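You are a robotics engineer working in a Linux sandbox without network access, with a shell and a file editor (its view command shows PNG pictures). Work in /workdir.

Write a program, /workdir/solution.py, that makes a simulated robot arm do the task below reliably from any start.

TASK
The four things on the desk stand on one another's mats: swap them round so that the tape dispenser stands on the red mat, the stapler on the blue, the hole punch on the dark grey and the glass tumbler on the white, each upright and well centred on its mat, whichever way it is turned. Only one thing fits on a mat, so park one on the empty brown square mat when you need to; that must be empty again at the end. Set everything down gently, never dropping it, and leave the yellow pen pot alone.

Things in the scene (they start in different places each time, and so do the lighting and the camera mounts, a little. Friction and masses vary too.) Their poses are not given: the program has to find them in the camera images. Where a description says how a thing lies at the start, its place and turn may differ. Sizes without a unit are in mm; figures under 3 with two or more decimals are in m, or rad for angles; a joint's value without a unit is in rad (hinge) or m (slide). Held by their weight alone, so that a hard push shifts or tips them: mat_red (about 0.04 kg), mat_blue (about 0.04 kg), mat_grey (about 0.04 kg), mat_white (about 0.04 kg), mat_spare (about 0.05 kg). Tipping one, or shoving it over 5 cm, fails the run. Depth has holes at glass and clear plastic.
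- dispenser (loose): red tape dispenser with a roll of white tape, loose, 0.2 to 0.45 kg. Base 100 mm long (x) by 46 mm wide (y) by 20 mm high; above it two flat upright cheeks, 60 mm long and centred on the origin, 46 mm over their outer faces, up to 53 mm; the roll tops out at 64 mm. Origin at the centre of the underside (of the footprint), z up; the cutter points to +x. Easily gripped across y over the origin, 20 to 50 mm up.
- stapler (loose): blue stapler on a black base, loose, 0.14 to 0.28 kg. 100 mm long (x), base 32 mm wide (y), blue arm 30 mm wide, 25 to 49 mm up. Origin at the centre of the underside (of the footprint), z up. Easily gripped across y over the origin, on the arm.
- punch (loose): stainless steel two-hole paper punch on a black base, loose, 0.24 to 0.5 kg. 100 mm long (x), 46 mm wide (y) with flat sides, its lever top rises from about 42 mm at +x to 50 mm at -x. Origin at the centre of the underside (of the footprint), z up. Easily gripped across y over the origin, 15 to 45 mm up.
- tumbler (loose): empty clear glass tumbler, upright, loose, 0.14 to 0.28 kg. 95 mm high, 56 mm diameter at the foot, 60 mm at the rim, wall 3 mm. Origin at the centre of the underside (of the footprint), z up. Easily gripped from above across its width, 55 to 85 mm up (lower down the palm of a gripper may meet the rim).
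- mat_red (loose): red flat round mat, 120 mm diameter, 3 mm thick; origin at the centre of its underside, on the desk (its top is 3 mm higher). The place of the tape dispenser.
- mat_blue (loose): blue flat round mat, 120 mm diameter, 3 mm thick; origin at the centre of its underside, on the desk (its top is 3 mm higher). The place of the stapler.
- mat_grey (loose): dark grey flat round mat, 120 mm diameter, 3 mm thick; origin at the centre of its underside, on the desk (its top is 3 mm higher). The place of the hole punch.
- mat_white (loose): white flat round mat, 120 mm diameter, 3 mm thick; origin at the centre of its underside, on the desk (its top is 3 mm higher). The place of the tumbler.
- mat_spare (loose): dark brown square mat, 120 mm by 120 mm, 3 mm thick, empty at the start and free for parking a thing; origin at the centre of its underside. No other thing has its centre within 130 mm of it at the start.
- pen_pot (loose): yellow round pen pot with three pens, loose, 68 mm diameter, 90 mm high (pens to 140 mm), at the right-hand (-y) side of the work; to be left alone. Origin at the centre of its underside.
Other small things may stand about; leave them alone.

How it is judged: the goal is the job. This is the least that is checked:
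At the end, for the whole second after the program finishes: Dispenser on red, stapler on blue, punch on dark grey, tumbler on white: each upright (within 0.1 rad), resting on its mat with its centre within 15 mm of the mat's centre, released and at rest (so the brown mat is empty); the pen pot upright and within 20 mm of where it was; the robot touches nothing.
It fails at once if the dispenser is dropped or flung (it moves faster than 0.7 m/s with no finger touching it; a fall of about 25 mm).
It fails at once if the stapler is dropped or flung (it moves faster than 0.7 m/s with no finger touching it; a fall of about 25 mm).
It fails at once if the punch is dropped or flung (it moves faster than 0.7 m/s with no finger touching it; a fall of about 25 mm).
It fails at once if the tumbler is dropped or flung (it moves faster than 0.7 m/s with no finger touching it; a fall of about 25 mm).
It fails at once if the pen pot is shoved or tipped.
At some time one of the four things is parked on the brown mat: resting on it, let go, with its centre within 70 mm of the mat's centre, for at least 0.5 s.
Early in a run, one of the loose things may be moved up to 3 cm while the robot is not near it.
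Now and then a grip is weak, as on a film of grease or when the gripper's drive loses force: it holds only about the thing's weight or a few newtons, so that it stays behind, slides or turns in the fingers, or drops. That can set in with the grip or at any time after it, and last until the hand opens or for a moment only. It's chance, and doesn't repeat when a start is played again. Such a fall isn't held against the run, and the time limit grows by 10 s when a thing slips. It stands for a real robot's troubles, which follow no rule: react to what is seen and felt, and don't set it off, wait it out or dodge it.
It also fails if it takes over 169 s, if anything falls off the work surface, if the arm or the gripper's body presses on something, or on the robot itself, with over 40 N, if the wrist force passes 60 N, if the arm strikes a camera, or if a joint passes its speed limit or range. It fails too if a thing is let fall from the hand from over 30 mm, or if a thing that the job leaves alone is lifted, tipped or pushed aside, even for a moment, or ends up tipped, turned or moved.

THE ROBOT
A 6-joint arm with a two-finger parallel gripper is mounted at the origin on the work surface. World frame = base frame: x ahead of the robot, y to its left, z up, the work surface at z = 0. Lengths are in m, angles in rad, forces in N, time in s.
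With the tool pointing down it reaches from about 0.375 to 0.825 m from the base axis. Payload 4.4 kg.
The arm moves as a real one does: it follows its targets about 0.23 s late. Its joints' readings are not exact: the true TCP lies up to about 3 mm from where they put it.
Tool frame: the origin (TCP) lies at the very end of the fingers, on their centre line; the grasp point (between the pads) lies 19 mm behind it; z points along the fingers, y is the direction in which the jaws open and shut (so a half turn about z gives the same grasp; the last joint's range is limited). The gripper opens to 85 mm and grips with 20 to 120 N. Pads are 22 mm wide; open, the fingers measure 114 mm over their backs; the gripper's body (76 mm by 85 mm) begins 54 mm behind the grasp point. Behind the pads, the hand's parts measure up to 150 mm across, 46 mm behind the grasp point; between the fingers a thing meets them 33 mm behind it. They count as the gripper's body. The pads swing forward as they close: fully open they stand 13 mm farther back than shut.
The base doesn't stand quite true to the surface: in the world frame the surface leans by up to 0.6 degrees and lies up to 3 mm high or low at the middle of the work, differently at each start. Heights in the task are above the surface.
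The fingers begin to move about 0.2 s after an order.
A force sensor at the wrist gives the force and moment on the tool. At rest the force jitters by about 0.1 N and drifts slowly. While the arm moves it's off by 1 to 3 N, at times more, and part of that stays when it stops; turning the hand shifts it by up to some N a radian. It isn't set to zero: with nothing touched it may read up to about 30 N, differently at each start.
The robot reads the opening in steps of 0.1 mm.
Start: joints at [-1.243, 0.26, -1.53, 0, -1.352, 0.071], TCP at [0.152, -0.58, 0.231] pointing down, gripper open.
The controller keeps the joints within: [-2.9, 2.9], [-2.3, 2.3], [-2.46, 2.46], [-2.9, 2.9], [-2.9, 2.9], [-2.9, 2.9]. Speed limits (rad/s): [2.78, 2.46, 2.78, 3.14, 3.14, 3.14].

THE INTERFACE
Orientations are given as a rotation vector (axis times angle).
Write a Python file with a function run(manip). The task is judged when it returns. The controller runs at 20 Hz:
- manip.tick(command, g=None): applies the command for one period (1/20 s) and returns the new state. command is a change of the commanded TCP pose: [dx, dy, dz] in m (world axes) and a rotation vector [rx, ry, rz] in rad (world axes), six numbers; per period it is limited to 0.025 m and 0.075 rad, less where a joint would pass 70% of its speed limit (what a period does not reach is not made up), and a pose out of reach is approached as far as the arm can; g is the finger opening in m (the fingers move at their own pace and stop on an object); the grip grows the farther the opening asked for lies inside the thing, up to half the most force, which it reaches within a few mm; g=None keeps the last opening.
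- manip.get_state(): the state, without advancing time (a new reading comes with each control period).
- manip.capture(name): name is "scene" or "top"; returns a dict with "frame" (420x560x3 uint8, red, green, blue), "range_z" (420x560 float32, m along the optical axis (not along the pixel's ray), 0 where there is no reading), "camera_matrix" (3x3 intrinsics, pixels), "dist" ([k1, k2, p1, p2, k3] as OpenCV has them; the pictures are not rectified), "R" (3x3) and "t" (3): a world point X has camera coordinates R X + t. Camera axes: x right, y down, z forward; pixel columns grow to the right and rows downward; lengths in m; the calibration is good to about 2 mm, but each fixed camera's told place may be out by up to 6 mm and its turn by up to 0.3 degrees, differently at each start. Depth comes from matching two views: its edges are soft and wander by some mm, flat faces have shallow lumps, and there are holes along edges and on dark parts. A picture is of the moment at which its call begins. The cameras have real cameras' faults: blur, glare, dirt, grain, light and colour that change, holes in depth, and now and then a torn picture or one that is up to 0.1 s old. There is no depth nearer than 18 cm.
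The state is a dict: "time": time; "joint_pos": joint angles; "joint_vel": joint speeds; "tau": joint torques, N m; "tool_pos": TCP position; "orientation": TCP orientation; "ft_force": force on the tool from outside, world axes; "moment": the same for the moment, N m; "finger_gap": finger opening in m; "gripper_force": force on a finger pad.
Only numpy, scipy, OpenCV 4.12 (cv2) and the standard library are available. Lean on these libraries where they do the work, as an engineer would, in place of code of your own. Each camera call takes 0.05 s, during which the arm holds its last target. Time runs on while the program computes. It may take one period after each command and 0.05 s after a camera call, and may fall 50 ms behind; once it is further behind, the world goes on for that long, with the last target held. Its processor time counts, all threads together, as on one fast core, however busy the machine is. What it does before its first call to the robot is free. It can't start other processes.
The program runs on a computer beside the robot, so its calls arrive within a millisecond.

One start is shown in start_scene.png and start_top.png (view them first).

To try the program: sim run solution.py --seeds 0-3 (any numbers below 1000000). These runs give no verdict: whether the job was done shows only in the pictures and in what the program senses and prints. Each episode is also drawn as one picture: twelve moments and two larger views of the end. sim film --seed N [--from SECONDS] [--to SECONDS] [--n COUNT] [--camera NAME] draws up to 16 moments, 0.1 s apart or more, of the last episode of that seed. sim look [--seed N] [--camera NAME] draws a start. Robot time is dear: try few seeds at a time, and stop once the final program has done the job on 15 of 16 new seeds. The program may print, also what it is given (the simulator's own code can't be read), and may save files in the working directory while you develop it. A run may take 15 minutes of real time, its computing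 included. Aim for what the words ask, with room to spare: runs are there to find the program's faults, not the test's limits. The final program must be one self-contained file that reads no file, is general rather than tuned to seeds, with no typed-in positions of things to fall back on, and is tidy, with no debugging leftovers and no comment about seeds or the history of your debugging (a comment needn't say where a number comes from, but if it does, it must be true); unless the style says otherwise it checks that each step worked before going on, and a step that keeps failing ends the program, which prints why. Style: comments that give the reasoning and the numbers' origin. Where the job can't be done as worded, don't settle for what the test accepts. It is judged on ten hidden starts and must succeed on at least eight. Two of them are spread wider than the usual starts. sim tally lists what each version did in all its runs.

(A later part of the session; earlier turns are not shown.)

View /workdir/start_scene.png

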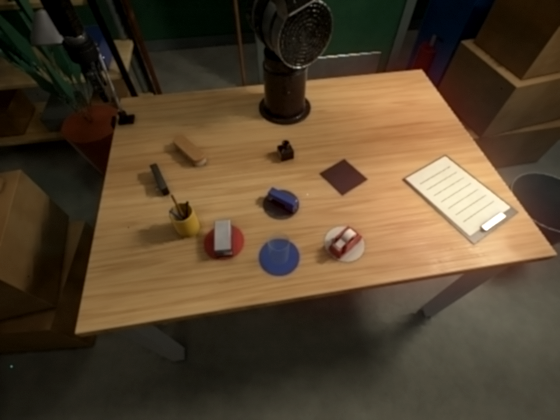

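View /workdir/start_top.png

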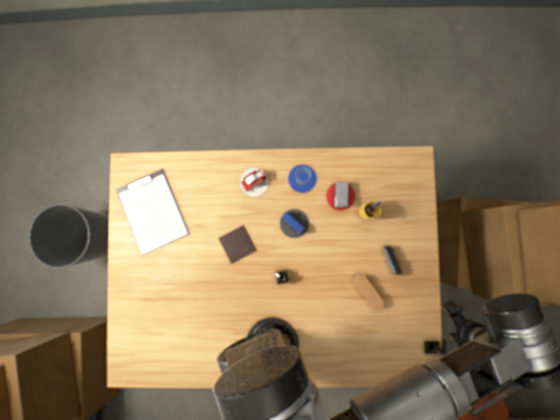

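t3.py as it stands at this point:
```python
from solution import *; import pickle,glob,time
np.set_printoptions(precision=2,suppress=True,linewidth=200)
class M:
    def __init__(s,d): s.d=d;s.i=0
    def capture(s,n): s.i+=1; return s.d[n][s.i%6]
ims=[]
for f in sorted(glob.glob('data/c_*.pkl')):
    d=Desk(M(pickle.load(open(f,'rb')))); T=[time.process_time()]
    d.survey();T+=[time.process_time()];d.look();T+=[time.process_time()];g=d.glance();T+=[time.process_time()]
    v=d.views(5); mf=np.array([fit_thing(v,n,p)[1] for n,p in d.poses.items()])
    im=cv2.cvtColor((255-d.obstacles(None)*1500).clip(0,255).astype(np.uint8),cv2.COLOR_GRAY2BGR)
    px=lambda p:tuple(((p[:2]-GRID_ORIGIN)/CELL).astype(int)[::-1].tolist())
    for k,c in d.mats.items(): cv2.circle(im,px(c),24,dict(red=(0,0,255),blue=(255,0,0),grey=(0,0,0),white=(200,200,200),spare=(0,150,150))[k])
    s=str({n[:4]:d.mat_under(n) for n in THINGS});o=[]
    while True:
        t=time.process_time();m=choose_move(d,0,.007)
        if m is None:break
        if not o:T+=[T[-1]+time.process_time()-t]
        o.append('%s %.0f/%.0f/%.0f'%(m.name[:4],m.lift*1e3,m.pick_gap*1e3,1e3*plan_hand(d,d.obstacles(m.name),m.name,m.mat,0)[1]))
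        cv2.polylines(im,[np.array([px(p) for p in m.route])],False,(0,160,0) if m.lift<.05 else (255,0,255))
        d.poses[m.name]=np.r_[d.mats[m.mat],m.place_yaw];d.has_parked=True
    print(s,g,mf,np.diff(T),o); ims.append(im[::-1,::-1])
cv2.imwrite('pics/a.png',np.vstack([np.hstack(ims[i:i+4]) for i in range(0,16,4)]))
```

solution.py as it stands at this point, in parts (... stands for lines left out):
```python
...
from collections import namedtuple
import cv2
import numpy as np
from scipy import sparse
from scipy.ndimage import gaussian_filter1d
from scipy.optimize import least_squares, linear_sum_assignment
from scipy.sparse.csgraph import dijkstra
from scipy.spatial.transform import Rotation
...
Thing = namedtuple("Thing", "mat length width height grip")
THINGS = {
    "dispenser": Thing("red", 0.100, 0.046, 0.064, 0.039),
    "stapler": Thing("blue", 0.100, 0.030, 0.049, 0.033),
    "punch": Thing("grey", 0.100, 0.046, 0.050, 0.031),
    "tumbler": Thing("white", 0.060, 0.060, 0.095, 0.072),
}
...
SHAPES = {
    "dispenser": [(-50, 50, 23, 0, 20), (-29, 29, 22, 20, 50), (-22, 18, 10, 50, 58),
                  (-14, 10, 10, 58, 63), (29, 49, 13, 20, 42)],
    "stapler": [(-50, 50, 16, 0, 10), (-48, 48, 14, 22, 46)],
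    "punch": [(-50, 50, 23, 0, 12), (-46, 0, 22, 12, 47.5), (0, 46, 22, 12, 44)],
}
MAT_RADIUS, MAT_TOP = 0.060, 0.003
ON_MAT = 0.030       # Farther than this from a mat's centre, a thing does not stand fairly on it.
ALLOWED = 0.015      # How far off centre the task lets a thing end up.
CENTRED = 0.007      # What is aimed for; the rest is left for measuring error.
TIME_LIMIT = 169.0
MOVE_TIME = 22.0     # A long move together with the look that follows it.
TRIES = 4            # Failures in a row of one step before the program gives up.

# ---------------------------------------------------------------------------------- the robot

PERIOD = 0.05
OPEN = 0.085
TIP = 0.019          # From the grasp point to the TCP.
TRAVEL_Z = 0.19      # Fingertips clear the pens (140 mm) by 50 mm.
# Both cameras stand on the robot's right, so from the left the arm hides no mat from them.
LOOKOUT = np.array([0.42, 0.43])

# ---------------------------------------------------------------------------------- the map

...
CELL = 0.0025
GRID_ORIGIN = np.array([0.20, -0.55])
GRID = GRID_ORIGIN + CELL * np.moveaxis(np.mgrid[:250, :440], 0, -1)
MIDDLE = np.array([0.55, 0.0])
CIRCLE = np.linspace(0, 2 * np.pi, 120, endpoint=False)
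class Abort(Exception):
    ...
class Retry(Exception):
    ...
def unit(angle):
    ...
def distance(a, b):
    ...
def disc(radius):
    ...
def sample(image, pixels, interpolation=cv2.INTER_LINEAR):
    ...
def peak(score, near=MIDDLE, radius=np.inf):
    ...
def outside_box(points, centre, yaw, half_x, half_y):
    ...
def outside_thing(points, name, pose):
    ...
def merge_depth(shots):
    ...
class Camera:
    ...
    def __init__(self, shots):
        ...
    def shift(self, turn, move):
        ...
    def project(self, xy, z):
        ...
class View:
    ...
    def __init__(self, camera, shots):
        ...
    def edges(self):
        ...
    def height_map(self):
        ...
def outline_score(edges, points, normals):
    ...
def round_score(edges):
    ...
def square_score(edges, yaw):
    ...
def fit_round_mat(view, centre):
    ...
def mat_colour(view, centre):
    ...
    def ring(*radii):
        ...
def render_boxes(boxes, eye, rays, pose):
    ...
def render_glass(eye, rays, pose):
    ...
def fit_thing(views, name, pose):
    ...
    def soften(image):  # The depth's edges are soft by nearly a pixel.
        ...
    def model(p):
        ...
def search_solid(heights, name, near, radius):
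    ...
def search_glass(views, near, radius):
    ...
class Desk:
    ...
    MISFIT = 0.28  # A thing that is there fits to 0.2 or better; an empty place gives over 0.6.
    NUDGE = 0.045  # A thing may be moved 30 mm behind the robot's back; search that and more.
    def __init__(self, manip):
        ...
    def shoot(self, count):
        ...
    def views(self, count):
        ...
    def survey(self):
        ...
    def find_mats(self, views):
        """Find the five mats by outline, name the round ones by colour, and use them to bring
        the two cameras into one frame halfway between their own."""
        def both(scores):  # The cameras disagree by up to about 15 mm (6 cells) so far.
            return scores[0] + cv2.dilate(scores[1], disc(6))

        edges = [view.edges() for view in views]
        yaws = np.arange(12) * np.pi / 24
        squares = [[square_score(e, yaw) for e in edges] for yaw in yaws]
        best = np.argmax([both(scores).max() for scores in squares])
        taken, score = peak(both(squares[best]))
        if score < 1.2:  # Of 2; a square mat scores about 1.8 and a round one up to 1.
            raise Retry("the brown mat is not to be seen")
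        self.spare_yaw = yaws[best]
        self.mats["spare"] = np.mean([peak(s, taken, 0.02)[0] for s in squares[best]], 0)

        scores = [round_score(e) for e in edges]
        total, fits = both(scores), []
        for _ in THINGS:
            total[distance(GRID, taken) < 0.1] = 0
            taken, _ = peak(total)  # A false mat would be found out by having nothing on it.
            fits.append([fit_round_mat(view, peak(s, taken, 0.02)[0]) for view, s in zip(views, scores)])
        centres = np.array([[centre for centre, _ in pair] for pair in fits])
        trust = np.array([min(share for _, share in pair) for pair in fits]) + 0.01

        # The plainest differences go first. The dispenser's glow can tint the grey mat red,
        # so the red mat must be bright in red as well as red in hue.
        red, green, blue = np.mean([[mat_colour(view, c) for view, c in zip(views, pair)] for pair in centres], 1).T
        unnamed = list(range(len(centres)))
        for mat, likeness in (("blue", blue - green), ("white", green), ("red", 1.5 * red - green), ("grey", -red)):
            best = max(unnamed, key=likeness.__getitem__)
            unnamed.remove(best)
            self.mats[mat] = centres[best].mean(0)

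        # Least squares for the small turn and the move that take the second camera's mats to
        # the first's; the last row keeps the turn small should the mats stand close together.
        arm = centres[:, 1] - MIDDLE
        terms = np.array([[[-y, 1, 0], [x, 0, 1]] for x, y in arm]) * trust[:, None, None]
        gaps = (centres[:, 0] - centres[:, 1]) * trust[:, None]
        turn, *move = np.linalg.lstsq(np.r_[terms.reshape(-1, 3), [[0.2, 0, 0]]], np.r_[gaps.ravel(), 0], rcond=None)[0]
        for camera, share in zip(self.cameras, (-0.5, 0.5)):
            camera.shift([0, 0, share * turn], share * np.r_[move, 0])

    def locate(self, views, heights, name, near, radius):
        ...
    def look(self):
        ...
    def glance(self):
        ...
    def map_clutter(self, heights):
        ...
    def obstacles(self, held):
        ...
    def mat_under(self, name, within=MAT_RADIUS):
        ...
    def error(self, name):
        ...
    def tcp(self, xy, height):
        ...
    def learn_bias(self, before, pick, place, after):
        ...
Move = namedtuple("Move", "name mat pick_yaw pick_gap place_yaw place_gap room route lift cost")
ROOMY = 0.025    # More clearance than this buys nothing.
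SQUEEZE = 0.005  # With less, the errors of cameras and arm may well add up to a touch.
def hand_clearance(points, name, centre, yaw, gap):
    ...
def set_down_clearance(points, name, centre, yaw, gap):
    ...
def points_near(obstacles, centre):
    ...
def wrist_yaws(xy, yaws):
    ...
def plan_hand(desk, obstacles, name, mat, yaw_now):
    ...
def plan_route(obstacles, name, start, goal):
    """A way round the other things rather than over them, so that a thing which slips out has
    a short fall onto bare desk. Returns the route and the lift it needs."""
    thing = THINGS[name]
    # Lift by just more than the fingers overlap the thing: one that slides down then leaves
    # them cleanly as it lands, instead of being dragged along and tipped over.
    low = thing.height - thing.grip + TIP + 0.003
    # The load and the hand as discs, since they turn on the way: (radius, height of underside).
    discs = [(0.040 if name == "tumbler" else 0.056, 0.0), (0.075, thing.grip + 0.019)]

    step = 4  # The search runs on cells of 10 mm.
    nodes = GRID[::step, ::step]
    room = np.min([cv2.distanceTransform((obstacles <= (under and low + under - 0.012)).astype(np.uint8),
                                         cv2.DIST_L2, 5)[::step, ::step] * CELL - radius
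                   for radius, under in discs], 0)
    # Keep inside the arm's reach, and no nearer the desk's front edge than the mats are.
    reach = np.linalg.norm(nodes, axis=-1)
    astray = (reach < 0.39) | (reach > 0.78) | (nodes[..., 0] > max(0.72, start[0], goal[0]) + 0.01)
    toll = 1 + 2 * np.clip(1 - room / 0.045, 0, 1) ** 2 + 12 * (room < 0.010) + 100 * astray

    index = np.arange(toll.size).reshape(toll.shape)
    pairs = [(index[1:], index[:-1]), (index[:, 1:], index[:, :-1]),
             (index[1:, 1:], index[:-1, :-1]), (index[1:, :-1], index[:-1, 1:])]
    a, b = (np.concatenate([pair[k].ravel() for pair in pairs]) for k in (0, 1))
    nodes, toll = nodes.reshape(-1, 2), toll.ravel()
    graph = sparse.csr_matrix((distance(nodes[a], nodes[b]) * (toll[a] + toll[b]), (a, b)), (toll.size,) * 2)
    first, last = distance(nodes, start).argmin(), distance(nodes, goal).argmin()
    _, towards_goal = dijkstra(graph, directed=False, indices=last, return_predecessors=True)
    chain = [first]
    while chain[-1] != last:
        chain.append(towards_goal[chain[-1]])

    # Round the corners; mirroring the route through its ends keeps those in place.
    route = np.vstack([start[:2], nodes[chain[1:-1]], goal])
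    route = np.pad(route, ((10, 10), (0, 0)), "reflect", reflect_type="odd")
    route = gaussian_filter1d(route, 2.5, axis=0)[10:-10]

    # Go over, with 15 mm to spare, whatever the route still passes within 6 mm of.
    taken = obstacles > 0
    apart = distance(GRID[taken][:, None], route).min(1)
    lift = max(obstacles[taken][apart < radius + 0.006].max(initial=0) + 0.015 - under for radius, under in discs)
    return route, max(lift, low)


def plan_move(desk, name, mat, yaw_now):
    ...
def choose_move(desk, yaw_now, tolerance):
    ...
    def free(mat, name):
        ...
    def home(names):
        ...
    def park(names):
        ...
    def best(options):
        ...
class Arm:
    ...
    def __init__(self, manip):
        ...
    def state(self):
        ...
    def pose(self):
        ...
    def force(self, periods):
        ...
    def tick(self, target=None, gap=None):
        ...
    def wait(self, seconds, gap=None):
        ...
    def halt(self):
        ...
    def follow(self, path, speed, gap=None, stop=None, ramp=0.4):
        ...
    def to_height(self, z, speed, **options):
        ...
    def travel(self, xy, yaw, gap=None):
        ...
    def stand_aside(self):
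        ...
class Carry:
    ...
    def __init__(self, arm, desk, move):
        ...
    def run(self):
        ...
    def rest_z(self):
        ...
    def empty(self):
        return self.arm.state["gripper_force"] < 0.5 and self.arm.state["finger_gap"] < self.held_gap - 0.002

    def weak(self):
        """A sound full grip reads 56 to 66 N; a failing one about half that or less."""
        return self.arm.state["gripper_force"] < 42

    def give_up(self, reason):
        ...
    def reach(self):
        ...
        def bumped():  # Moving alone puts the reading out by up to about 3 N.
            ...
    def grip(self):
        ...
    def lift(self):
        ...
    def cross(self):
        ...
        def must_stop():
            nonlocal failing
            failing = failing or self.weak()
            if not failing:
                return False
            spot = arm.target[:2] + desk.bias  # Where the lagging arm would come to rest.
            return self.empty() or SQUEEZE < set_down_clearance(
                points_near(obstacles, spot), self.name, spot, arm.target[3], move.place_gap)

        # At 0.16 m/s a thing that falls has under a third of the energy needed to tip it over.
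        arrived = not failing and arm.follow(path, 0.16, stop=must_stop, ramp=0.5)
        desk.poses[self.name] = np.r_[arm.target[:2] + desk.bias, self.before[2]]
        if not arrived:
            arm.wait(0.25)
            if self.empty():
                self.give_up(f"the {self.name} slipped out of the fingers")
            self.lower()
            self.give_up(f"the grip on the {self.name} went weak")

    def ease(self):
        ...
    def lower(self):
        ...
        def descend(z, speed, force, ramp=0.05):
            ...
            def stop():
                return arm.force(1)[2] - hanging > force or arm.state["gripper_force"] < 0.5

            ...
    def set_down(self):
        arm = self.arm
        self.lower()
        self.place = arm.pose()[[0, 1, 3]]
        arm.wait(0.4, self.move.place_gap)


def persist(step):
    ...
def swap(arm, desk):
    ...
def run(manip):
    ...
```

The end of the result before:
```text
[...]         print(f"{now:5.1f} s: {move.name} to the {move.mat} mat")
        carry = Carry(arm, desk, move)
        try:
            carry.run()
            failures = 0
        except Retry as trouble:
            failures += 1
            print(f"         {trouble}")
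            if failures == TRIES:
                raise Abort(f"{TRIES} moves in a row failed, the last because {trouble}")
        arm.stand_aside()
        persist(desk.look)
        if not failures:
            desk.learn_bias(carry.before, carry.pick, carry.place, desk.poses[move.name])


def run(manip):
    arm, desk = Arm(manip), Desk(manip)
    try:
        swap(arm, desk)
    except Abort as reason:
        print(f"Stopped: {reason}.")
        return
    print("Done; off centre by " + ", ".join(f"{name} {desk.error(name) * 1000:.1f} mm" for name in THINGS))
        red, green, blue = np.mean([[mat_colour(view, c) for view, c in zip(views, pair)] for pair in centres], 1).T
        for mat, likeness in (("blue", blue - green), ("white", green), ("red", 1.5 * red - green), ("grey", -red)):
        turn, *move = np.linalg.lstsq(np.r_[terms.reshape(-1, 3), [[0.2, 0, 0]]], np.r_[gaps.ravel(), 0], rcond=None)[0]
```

```bash
cd /workdir; python3 - <<'E'
s=open('solution.py').read()
def rep(a,b):
    global s
    assert s.count(a)==1,(s.count(a),a); s=s.replace(a,b)
rep("reads 56 to 66 N","reads 56 to 68 N")
rep('''        self.lower()
        self.place = arm''','''        self.lower()
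        if arm.state["gripper_force"] < NO_GRIP:
            self.give_up(f"the {self.name} slipped out on the way down")
        self.place = arm''')
rep('''self.arm.state["gripper_force"] < 0.5 and''','''self.arm.state["gripper_force"] < NO_GRIP and''')
rep('''or arm.state["gripper_force"] < 0.5''','''or arm.state["gripper_force"] < NO_GRIP''')
rep("TIP = 0.019 ","NO_GRIP = 0.5        # N; free pads read zero.\nTIP = 0.019 ")
rep('''    room = np.min([cv2.distanceTransform((obstacles <= (under and low + under - 0.012)).astype(np.uint8),
                                         cv2.DIST_L2, 5)[::step, ::step] * CELL - radius
                   for radius, under in discs], 0)
''','''    # The load keeps off everything, the hand only off what it would not clear at the low lift.
    passable = [obstacles == 0, obstacles < low + discs[1][1] - 0.012]
    room = np.min([cv2.distanceTransform(cells.astype(np.uint8), cv2.DIST_L2, 5)[::step, ::step] * CELL - radius
                   for cells, (radius, _) in zip(passable, discs)], 0)
''')
rep('''        red, green, blue = np.mean([[mat_colour(view, c) for view, c in zip(views, pair)] for pair in centres], 1).T
''','''        red, green, blue = np.mean([list(map(mat_colour, views, pair)) for pair in centres], 1).T
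        likenesses = {"blue": blue - green, "white": green, "red": 1.5 * red - green, "grey": -red}
''')
rep('''(("blue", blue - green), ("white", green), ("red", 1.5 * red - green), ("grey", -red)):''',"likenesses.items():")
rep('''        turn, *move = np.linalg.lstsq(np.r_[terms.reshape(-1, 3), [[0.2, 0, 0]]], np.r_[gaps.ravel(), 0], rcond=None)[0]
''','''        terms, gaps = np.r_[terms.reshape(-1, 3), [[0.2, 0, 0]]], np.r_[gaps.ravel(), 0]
        turn, *move = np.linalg.lstsq(terms, gaps, rcond=None)[0]
''')
rep('''        arm = centres[:, 1] - MIDDLE
        terms = np.array([[[-y, 1, 0], [x, 0, 1]] for x, y in arm])''','''        terms = np.array([[[-y, 1, 0], [x, 0, 1]] for x, y in centres[:, 1] - MIDDLE])''')
open('solution.py','w').write(s)
E
OMP_NUM_THREADS=1 python3 t3.py | cut -c1-66 | sort | uniq -c; rm data/r_*.cap; sim run solution.py --seeds 100-107
```

```text
      2 {'disp': 'grey', 'stap': 'white', 'punc': 'blue', 'tumb': 'red'} F
      7 {'disp': 'grey', 'stap': 'white', 'punc': 'red', 'tumb': 'blue'} F
      4 {'disp': 'white', 'stap': 'grey', 'punc': 'blue', 'tumb': 'red'} F
      3 {'disp': 'white', 'stap': 'grey', 'punc': 'red', 'tumb': 'blue'} F
seed 100: ran (95.31 s, 2.66 s of it while the program computed)
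  peaks (forces smoothed over 0.04 s; joint_speed as a share of its limit): {'wrist_N': 18.75, 'joint_speed': 0.39}
  printed:
      1.6 s: stapler to the spare mat
     20.1 s: tumbler to the white mat
     40.1 s: dispenser to the red mat
     56.8 s: punch to the grey mat
     73.7 s: stapler to the blue mat
    Done; off centre by dispenser 3.0 mm, stapler 1.4 mm, punch 0.9 mm, tumbler 2.9 mm
seed 101: ran (114.02 s, 2.47 s of it while the program computed)
  peaks (forces smoothed over 0.04 s; joint_speed as a share of its limit): {'wrist_N': 20.75, 'joint_speed': 0.42}
  printed:
      1.4 s: punch to the spare mat
     20.0 s: stapler to the blue mat
     37.8 s: punch to the grey mat
     55.8 s: dispenser to the spare mat
     74.2 s: tumbler to the white mat
     93.3 s: dispenser to the red mat
    Done; off centre by dispenser 4.0 mm, stapler 0.9 mm, punch 3.5 mm, tumbler 1.7 mm
seed 102: ran (107.36 s, 2.71 s of it while the program computed)
  peaks (forces smoothed over 0.04 s; joint_speed as a share of its limit): {'wrist_N': 24.95, 'joint_speed': 0.43}
  printed:
      1.6 s: stapler to the spare mat
     19.9 s: punch to the grey mat
             the grip on the punch went weak
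     35.9 s: punch to the grey mat
     51.8 s: dispenser to the red mat
     71.4 s: tumbler to the white mat
     88.6 s: stapler to the blue mat
    Done; off centre by dispenser 1.0 mm, stapler 1.0 mm, punch 3.6 mm, tumbler 3.6 mm
seed 103: ran (138.94 s, 3.29 s of it while the program computed)
  peaks (forces smoothed over 0.04 s; joint_speed as a share of its limit): {'wrist_N': 26.85, 'joint_speed': 0.53}
  printed:
      1.6 s: stapler to the spare mat
     20.2 s: tumbler to the white mat
     37.0 s: stapler to the blue mat
     53.5 s: dispenser to the spare mat
             the grip on the dispenser went weak
     67.1 s: dispenser to the spare mat
     84.3 s: punch to the grey mat
    103.3 s: dispenser to the red mat
    122.9 s: punch to the grey mat
    Done; off centre by dispenser 2.2 mm, stapler 1.9 mm, punch 1.3 mm, tumbler 1.8 mm
seed 104: ran (91.3 s, 2.5 s of it while the program computed)
  peaks (forces smoothed over 0.04 s; joint_speed as a share of its limit): {'wrist_N': 16.66, 'joint_speed': 0.39}
  printed:
      1.6 s: stapler to the spare mat
     19.8 s: tumbler to the white mat
     36.6 s: dispenser to the red mat
     54.4 s: punch to the grey mat
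     74.2 s: stapler to the blue mat
    Done; off centre by dispenser 1.1 mm, stapler 3.0 mm, punch 1.9 mm, tumbler 0.5 mm
seed 105: ran (110.32 s, 2.83 s of it while the program computed)
  peaks (forces smoothed over 0.04 s; joint_speed as a share of its limit): {'wrist_N': 21.49, 'joint_speed': 0.43}
  printed:
      1.7 s: stapler to the spare mat
     19.2 s: punch to the grey mat
     36.2 s: stapler to the blue mat
     53.4 s: dispenser to the spare mat
     71.4 s: tumbler to the white mat
     89.7 s: dispenser to the red mat
    Done; off centre by dispenser 1.9 mm, stapler 1.1 mm, punch 1.4 mm, tumbler 1.1 mm
seed 106: ran (113.87 s, 2.88 s of it while the program computed)
  peaks (forces smoothed over 0.04 s; joint_speed as a share of its limit): {'wrist_N': 20.39, 'joint_speed': 0.44}
  printed:
      1.7 s: punch to the spare mat
     19.6 s: dispenser to the red mat
     37.0 s: punch to the grey mat
     54.6 s: stapler to the spare mat
     73.1 s: tumbler to the white mat
     91.0 s: stapler to the blue mat
    Done; off centre by dispenser 0.4 mm, stapler 1.2 mm, punch 2.8 mm, tumbler 1.9 mm
seed 107: ran (116.04 s, 2.84 s of it while the program computed)
  peaks (forces smoothed over 0.04 s; joint_speed as a share of its limit): {'wrist_N': 23.93, 'joint_speed': 0.54}
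  printed:
      1.8 s: dispenser to the spare mat
     19.5 s: tumbler to the white mat
     36.5 s: dispenser to the red mat
     53.3 s: punch to the spare mat
     74.2 s: stapler to the blue mat
     92.1 s: punch to the grey mat
    Done; off centre by dispenser 2.6 mm, stapler 2.7 mm, punch 3.6 mm, tumbler 2.1 mm
seed 100 drawn, picture: /workdir/pics/film_37_100.png
seed 101 drawn, picture: /workdir/pics/film_37_101.png
seed 102 drawn, picture: /workdir/pics/film_37_102.png
seed 103 drawn, picture: /workdir/pics/film_37_103.png
seed 104 drawn, picture: /workdir/pics/film_37_104.png
seed 105 drawn, picture: /workdir/pics/film_37_105.png
seed 106 drawn, picture: /workdir/pics/film_37_106.png
seed 107 drawn, picture: /workdir/pics/film_37_107.png
8 run
```

```bash
cd /workdir; cat > ends.py <<'E'
import cv2,glob,sys,numpy as np
ims=[]
for s in range(int(sys.argv[1]),int(sys.argv[2])+1):
    im=cv2.imread(sorted(glob.glob(f'pics/film_*_{s}.png'))[-1])
    a=cv2.resize(im[820:990,170:440],None,fx=1.75,fy=1.75,interpolation=cv2.INTER_CUBIC)
    b=cv2.resize(im[820:1020,740:1058],a.shape[1::-1],interpolation=cv2.INTER_CUBIC)
    cv2.putText(a,str(s),(5,22),0,.7,(0,255,255),2); ims.append(np.hstack([a,b]))
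cv2.imwrite('pics/ends.png',np.vstack([np.hstack(ims[i:i+2]) for i in range(0,len(ims),2)]))
E
python3 ends.py 100 107; md5sum solution.py; sim film --seed 103 --from 84 --to 124 --n 16 --camera top
```

View /workdir/pics/ends.png

```text
84fbc2956dbb6cbad0091b714a863558  solution.py
picture: /workdir/pics/part_0_103.png
```

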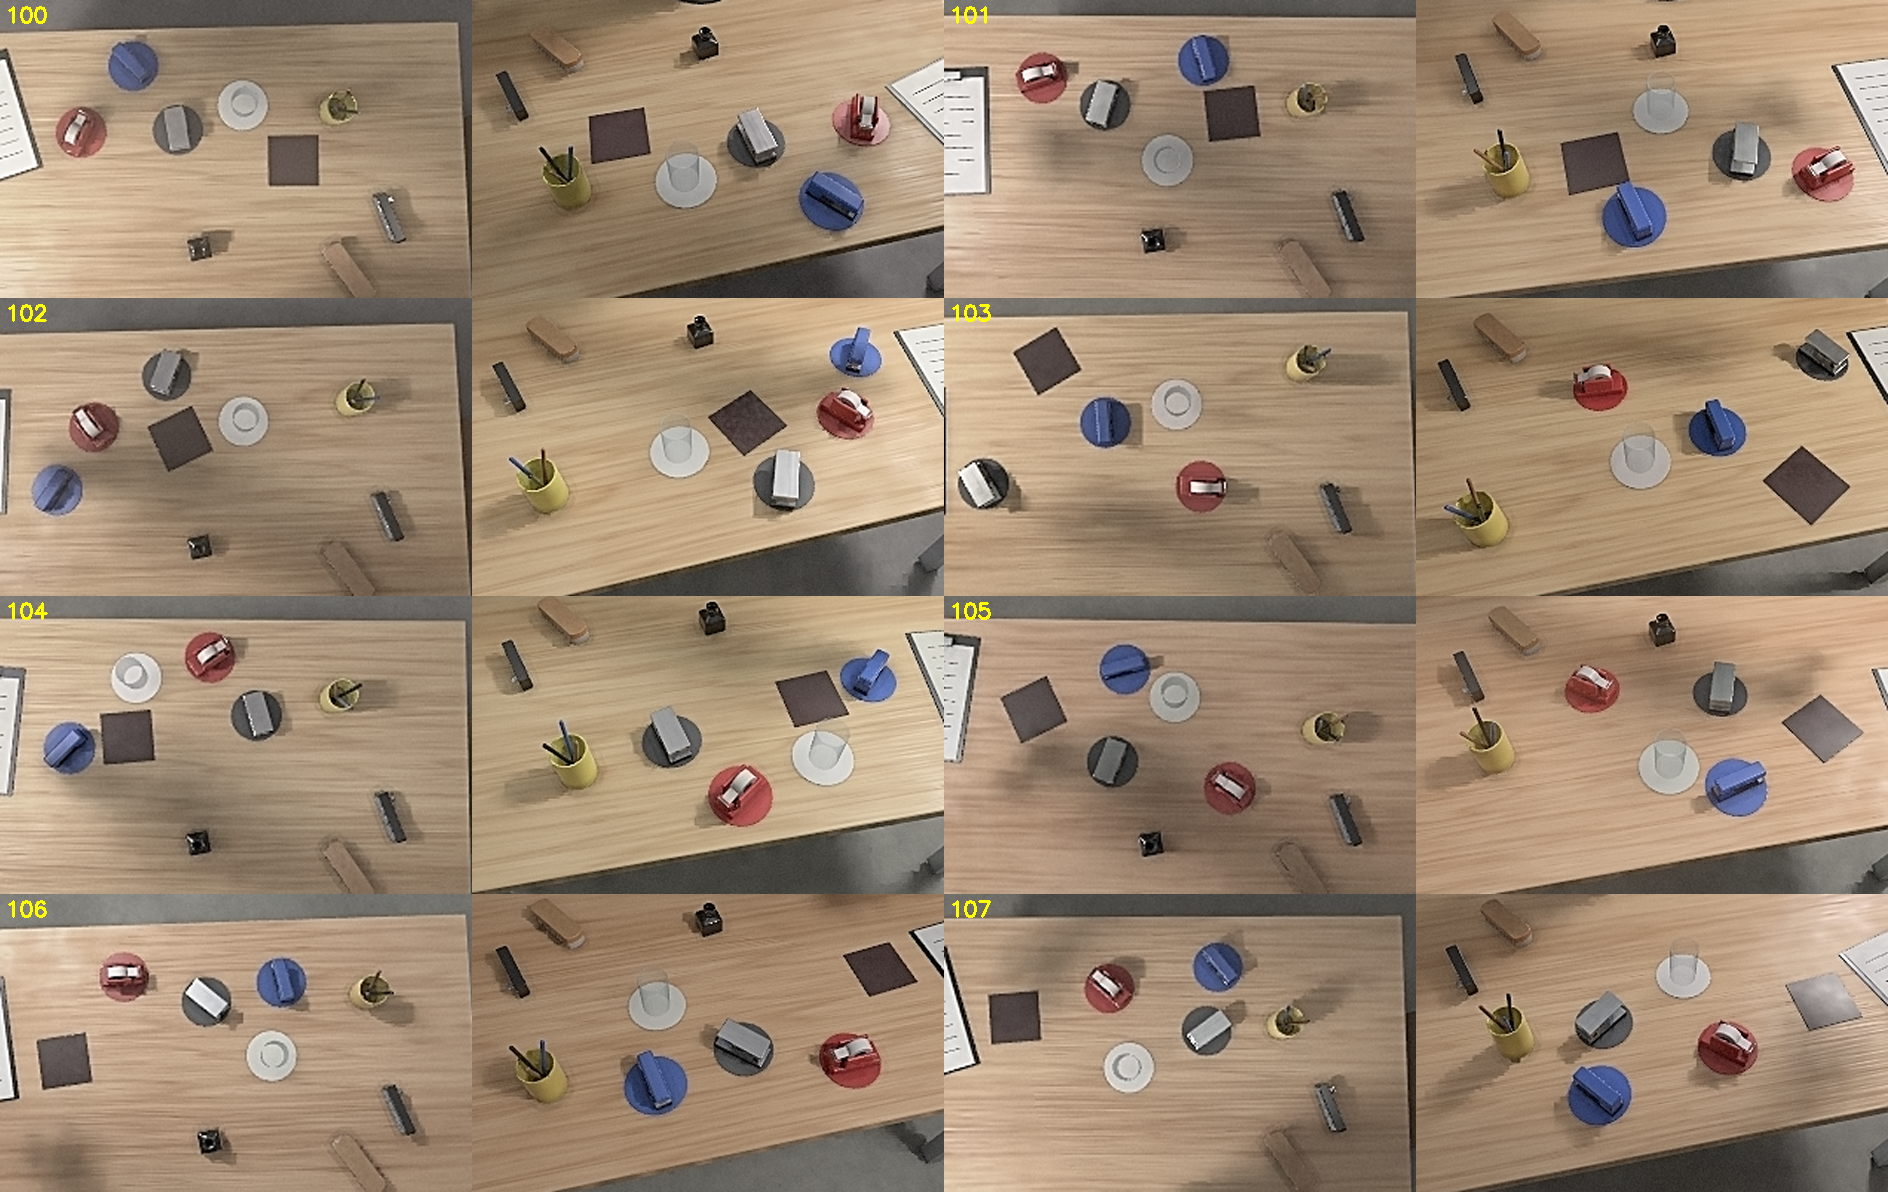

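View /workdir/pics/part_0_103.png

```bash
cd /workdir; sim run solution.py --seeds 108-115; python3 ends.py 108 115
```

View /workdir/pics/ends.png

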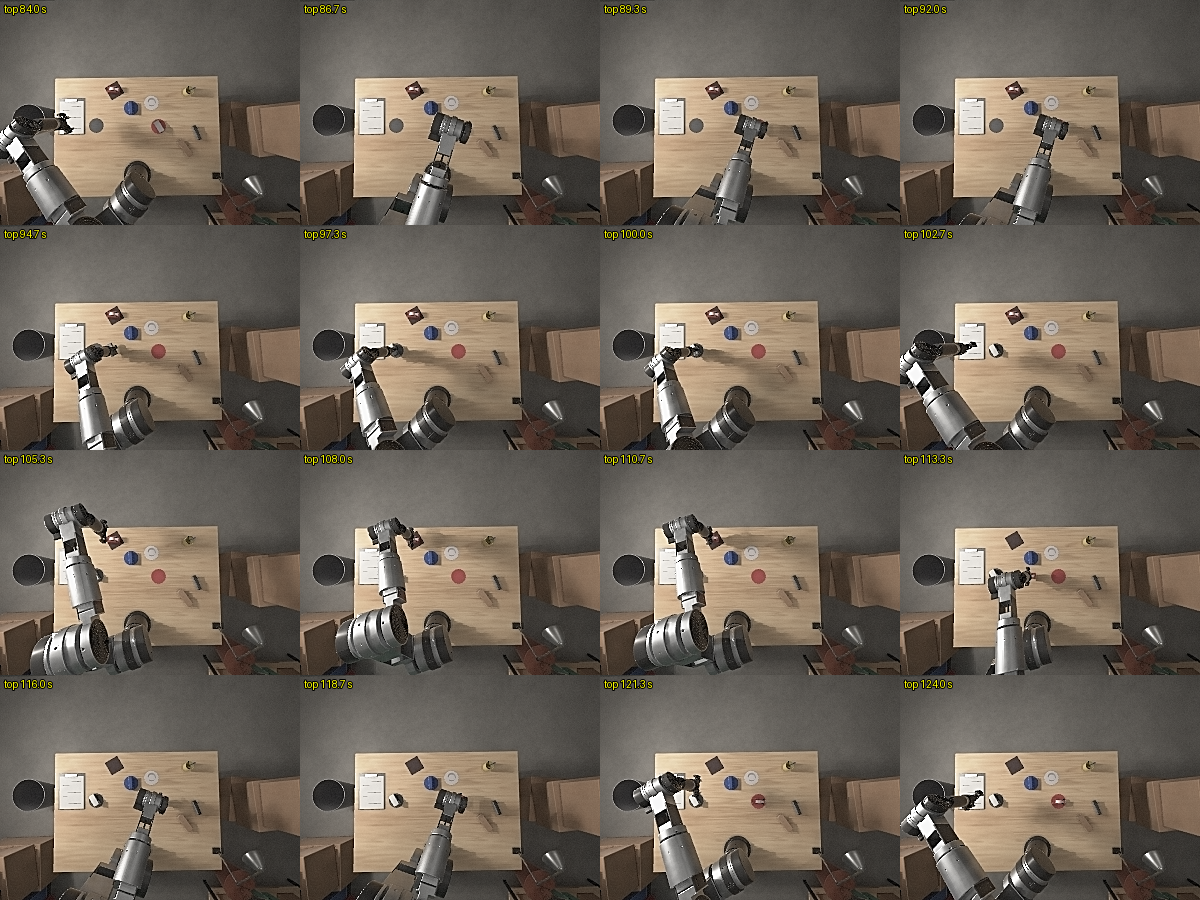

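```text
seed 108: ran (103.55 s, 2.8 s of it while the program computed)
  peaks (forces smoothed over 0.04 s; joint_speed as a share of its limit): {'wrist_N': 18.89, 'joint_speed': 0.43}
  printed:
      1.7 s: punch to the spare mat
     20.5 s: stapler to the blue mat
             the stapler slipped out of the fingers
     31.7 s: stapler to the blue mat
     50.4 s: tumbler to the white mat
     66.1 s: dispenser to the red mat
     83.0 s: punch to the grey mat
    Done; off centre by dispenser 1.3 mm, stapler 0.8 mm, punch 3.7 mm, tumbler 1.5 mm
seed 109: ran (96.95 s, 2.45 s of it while the program computed)
  peaks (forces smoothed over 0.04 s; joint_speed as a share of its limit): {'wrist_N': 19.18, 'joint_speed': 0.35}
  printed:
      1.6 s: stapler to the spare mat
     20.5 s: punch to the grey mat
     37.7 s: dispenser to the red mat
     56.1 s: tumbler to the white mat
     74.4 s: stapler to the blue mat
    Done; off centre by dispenser 1.0 mm, stapler 1.7 mm, punch 2.3 mm, tumbler 2.1 mm
seed 110: ran (91.77 s, 2.67 s of it while the program computed)
  peaks (forces smoothed over 0.04 s; joint_speed as a share of its limit): {'wrist_N': 22.16, 'joint_speed': 0.49}
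  printed:
      1.7 s: stapler to the spare mat
     19.5 s: tumbler to the white mat
     39.3 s: dispenser to the red mat
     55.7 s: punch to the grey mat
     72.7 s: stapler to the blue mat
    Done; off centre by dispenser 1.1 mm, stapler 0.6 mm, punch 2.9 mm, tumbler 2.3 mm
seed 111: ran (112.08 s, 2.88 s of it while the program computed)
  peaks (forces smoothed over 0.04 s; joint_speed as a share of its limit): {'wrist_N': 19.2, 'joint_speed': 0.48}
  printed:
      1.7 s: stapler to the spare mat
     19.1 s: tumbler to the white mat
     35.9 s: stapler to the blue mat
     53.4 s: dispenser to the spare mat
     71.5 s: punch to the grey mat
     89.6 s: dispenser to the red mat
    Done; off centre by dispenser 4.5 mm, stapler 0.2 mm, punch 3.2 mm, tumbler 1.7 mm
seed 112: ran (114.19 s, 2.74 s of it while the program computed)
  peaks (forces smoothed over 0.04 s; joint_speed as a share of its limit): {'wrist_N': 21.66, 'joint_speed': 0.3}
  printed:
      1.7 s: stapler to the spare mat
     20.5 s: punch to the grey mat
     37.9 s: dispenser to the red mat
     55.6 s: tumbler to the white mat
             the grip on the tumbler went weak
     73.4 s: tumbler to the white mat
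     91.1 s: stapler to the blue mat
    Done; off centre by dispenser 1.6 mm, stapler 1.7 mm, punch 4.7 mm, tumbler 0.6 mm
seed 113: ran (98.33 s, 2.73 s of it while the program computed)
  peaks (forces smoothed over 0.04 s; joint_speed as a share of its limit): {'wrist_N': 21.88, 'joint_speed': 0.5}
  printed:
      1.8 s: dispenser to the spare mat
     20.4 s: punch to the grey mat
     38.1 s: stapler to the blue mat
     56.1 s: tumbler to the white mat
     75.4 s: dispenser to the red mat
    Done; off centre by dispenser 2.3 mm, stapler 1.3 mm, punch 3.2 mm, tumbler 1.1 mm
seed 114: ran (94.57 s, 2.62 s of it while the program computed)
  peaks (forces smoothed over 0.04 s; joint_speed as a share of its limit): {'wrist_N': 18.89, 'joint_speed': 0.31}
  printed:
      1.7 s: stapler to the spare mat
     20.4 s: punch to the grey mat
     38.6 s: dispenser to the red mat
     56.7 s: tumbler to the white mat
     73.7 s: stapler to the blue mat
    Done; off centre by dispenser 1.8 mm, stapler 1.4 mm, punch 2.3 mm, tumbler 0.9 mm
seed 115: ran (113.88 s, 2.83 s of it while the program computed)
  peaks (forces smoothed over 0.04 s; joint_speed as a share of its limit): {'wrist_N': 32.85, 'joint_speed': 0.38}
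  printed:
      1.8 s: dispenser to the spare mat
     20.7 s: punch to the grey mat
     36.1 s: dispenser to the red mat
     54.3 s: stapler to the spare mat
     75.5 s: tumbler to the white mat
     93.8 s: stapler to the blue mat
    Done; off centre by dispenser 2.0 mm, stapler 1.4 mm, punch 0.5 mm, tumbler 2.9 mm
seed 108 drawn, picture: /workdir/pics/film_45_108.png
seed 109 drawn, picture: /workdir/pics/film_45_109.png
seed 110 drawn, picture: /workdir/pics/film_45_110.png
seed 111 drawn, picture: /workdir/pics/film_45_111.png
seed 112 drawn, picture: /workdir/pics/film_45_112.png
seed 113 drawn, picture: /workdir/pics/film_45_113.png
seed 114 drawn, picture: /workdir/pics/film_45_114.png
seed 115 drawn, picture: /workdir/pics/film_45_115.png
8 run
```

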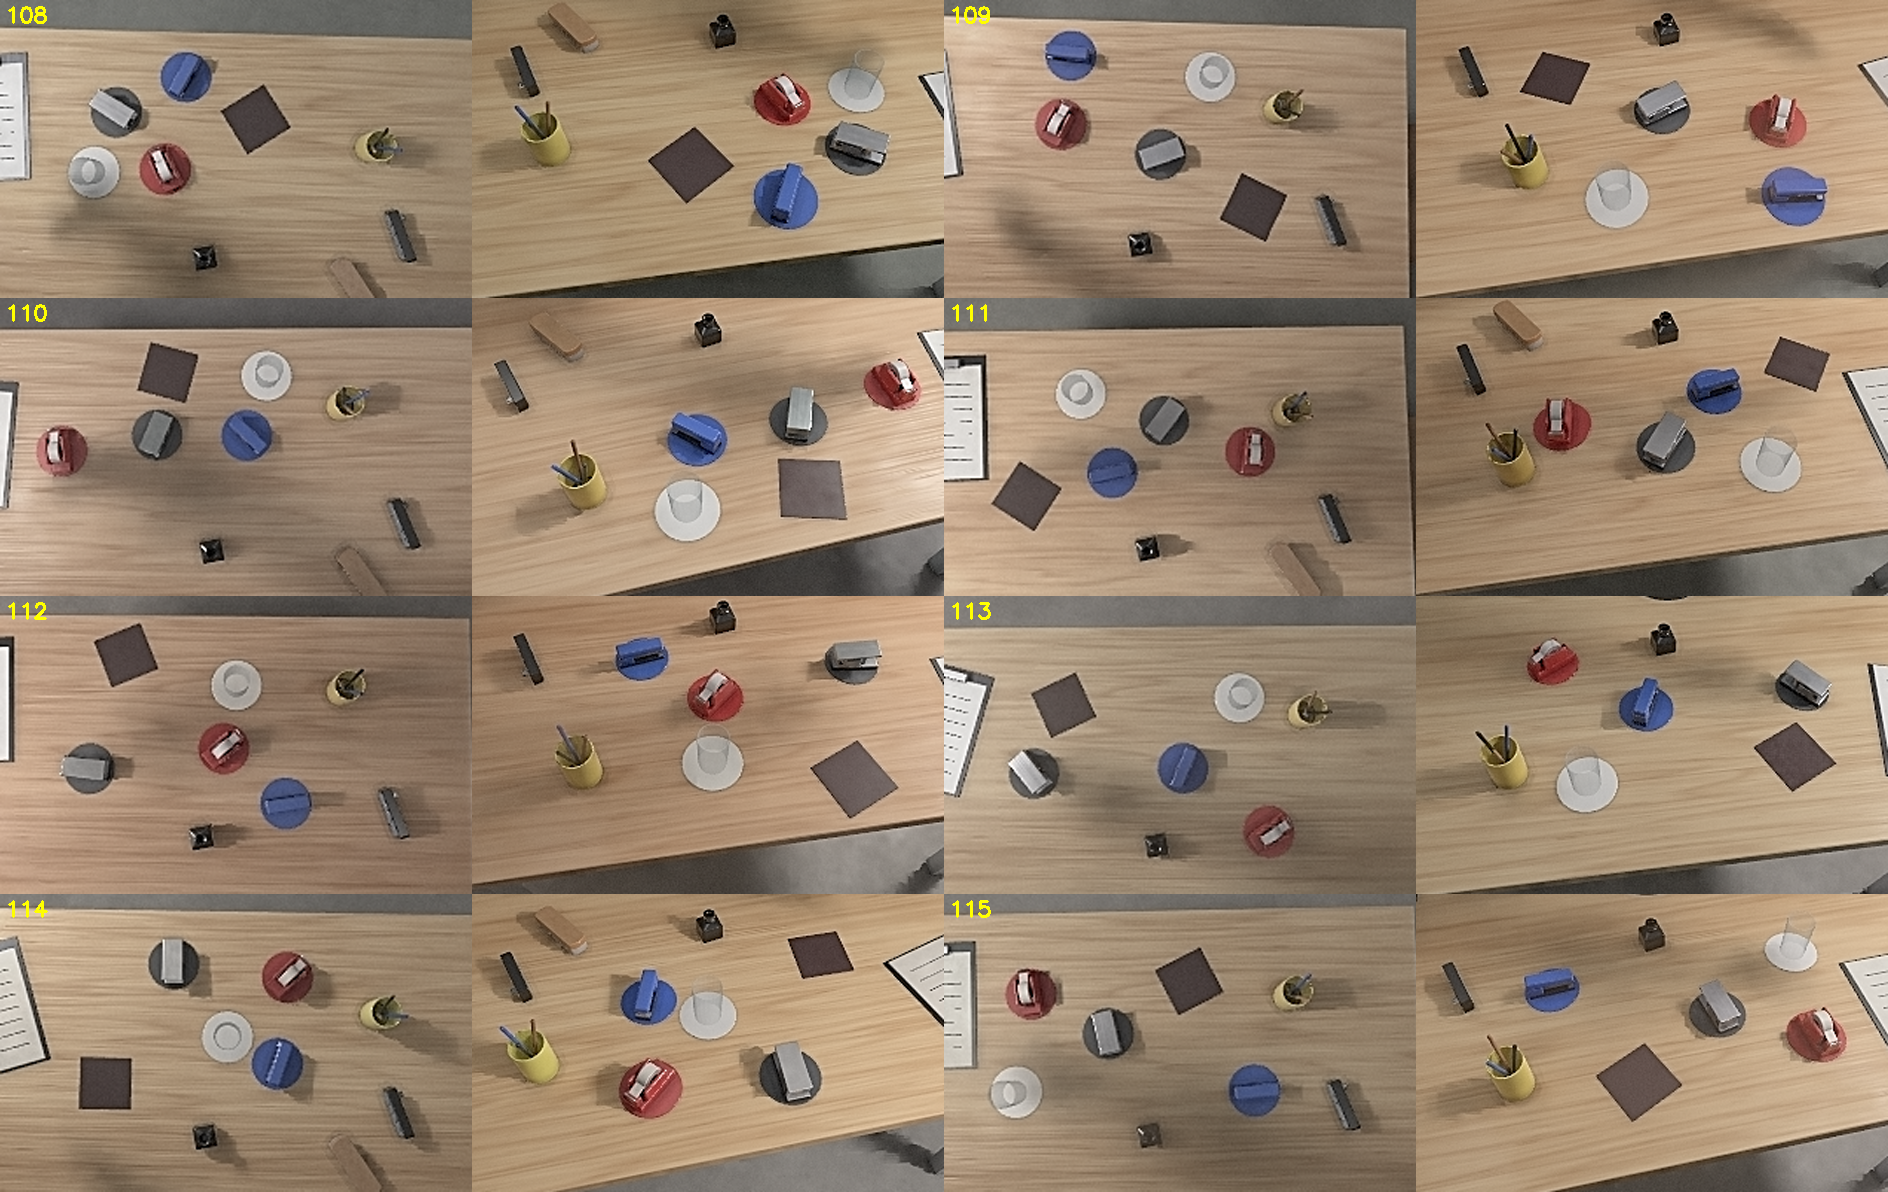

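```bash
cd /workdir; sim film --seed 108 --from 25.5 --to 30 --n 12 --camera scene; cp $(ls -t pics/part_*_108.png | head -1) pics/a.png; sim tally; md5sum solution.py; grep -nE "open\(|pickle|seed|^import|^from" solution.py
```

View /workdir/pics/a.png

```text
picture: /workdir/pics/part_1_108.png
version 1, cap.py: 16 runs, on seeds 0-15; peak wrist force 0 N, highest fall 0 mm, largest shift of a thing to be left alone 0 mm
version 2, mv.py: 1 runs, on seeds 1; peak wrist force 1 N, highest fall 0 mm, largest shift of a thing to be left alone 0 mm
version 3, dev.py: 2 runs, on seeds 0-1; peak wrist force 60 N, highest fall 0 mm, largest shift of a thing to be left alone 0 mm
version 4, ex1.py: 1 runs, on seeds 1; peak wrist force 39 N, highest fall 0 mm, largest shift of a thing to be left alone 0 mm
version 5, dev.py: 4 runs, on seeds 2-5; peak wrist force 34 N, highest fall 0 mm, largest shift of a thing to be left alone 0 mm
version 6, dev.py: 4 runs, on seeds 6-9; peak wrist force 25 N, highest fall 0 mm, largest shift of a thing to be left alone 0 mm
version 7, inj.py: 1 runs, on seeds 9; peak wrist force 20 N, highest fall 24 mm, largest shift of a thing to be left alone 0 mm
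version 8, solution.py as it stands: 16 runs, on seeds 100-115; peak wrist force 33 N, highest fall 0 mm, largest shift of a thing to be left alone 0 mm
84fbc2956dbb6cbad0091b714a863558  solution.py
7:from collections import namedtuple
9:import cv2
10:import numpy as np
11:from scipy import sparse
12:from scipy.ndimage import gaussian_filter1d
13:from scipy.optimize import least_squares, linear_sum_assignment
14:from scipy.sparse.csgraph import dijkstra
15:from scipy.spatial.transform import Rotation
```

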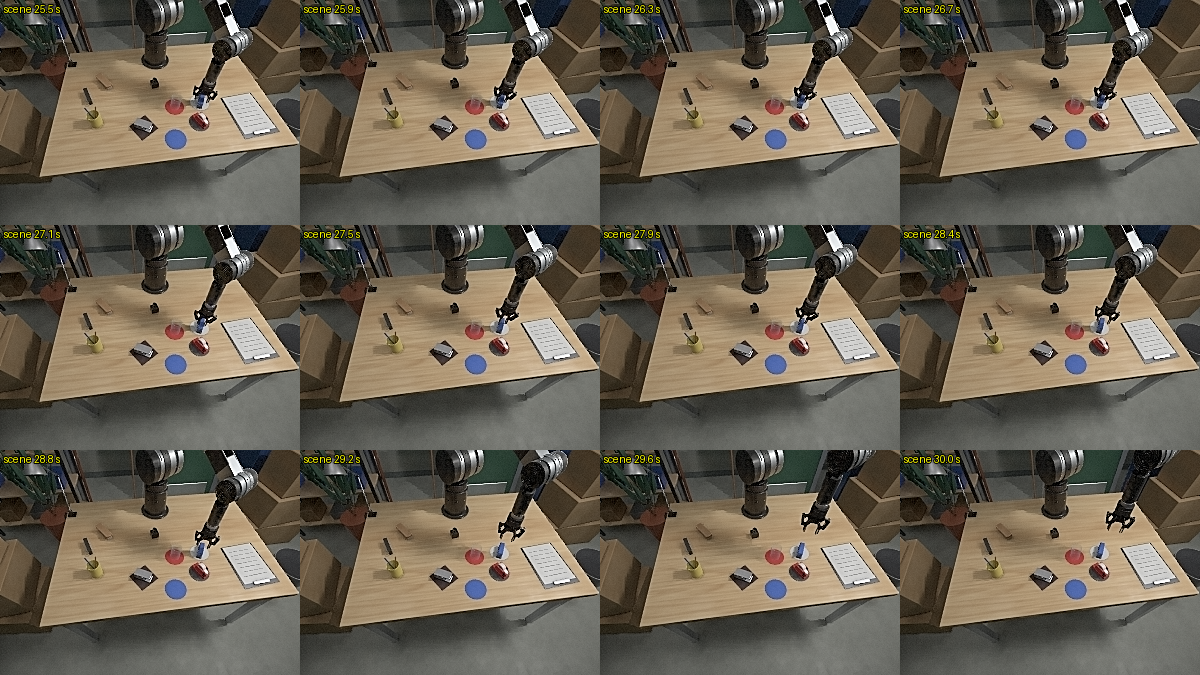

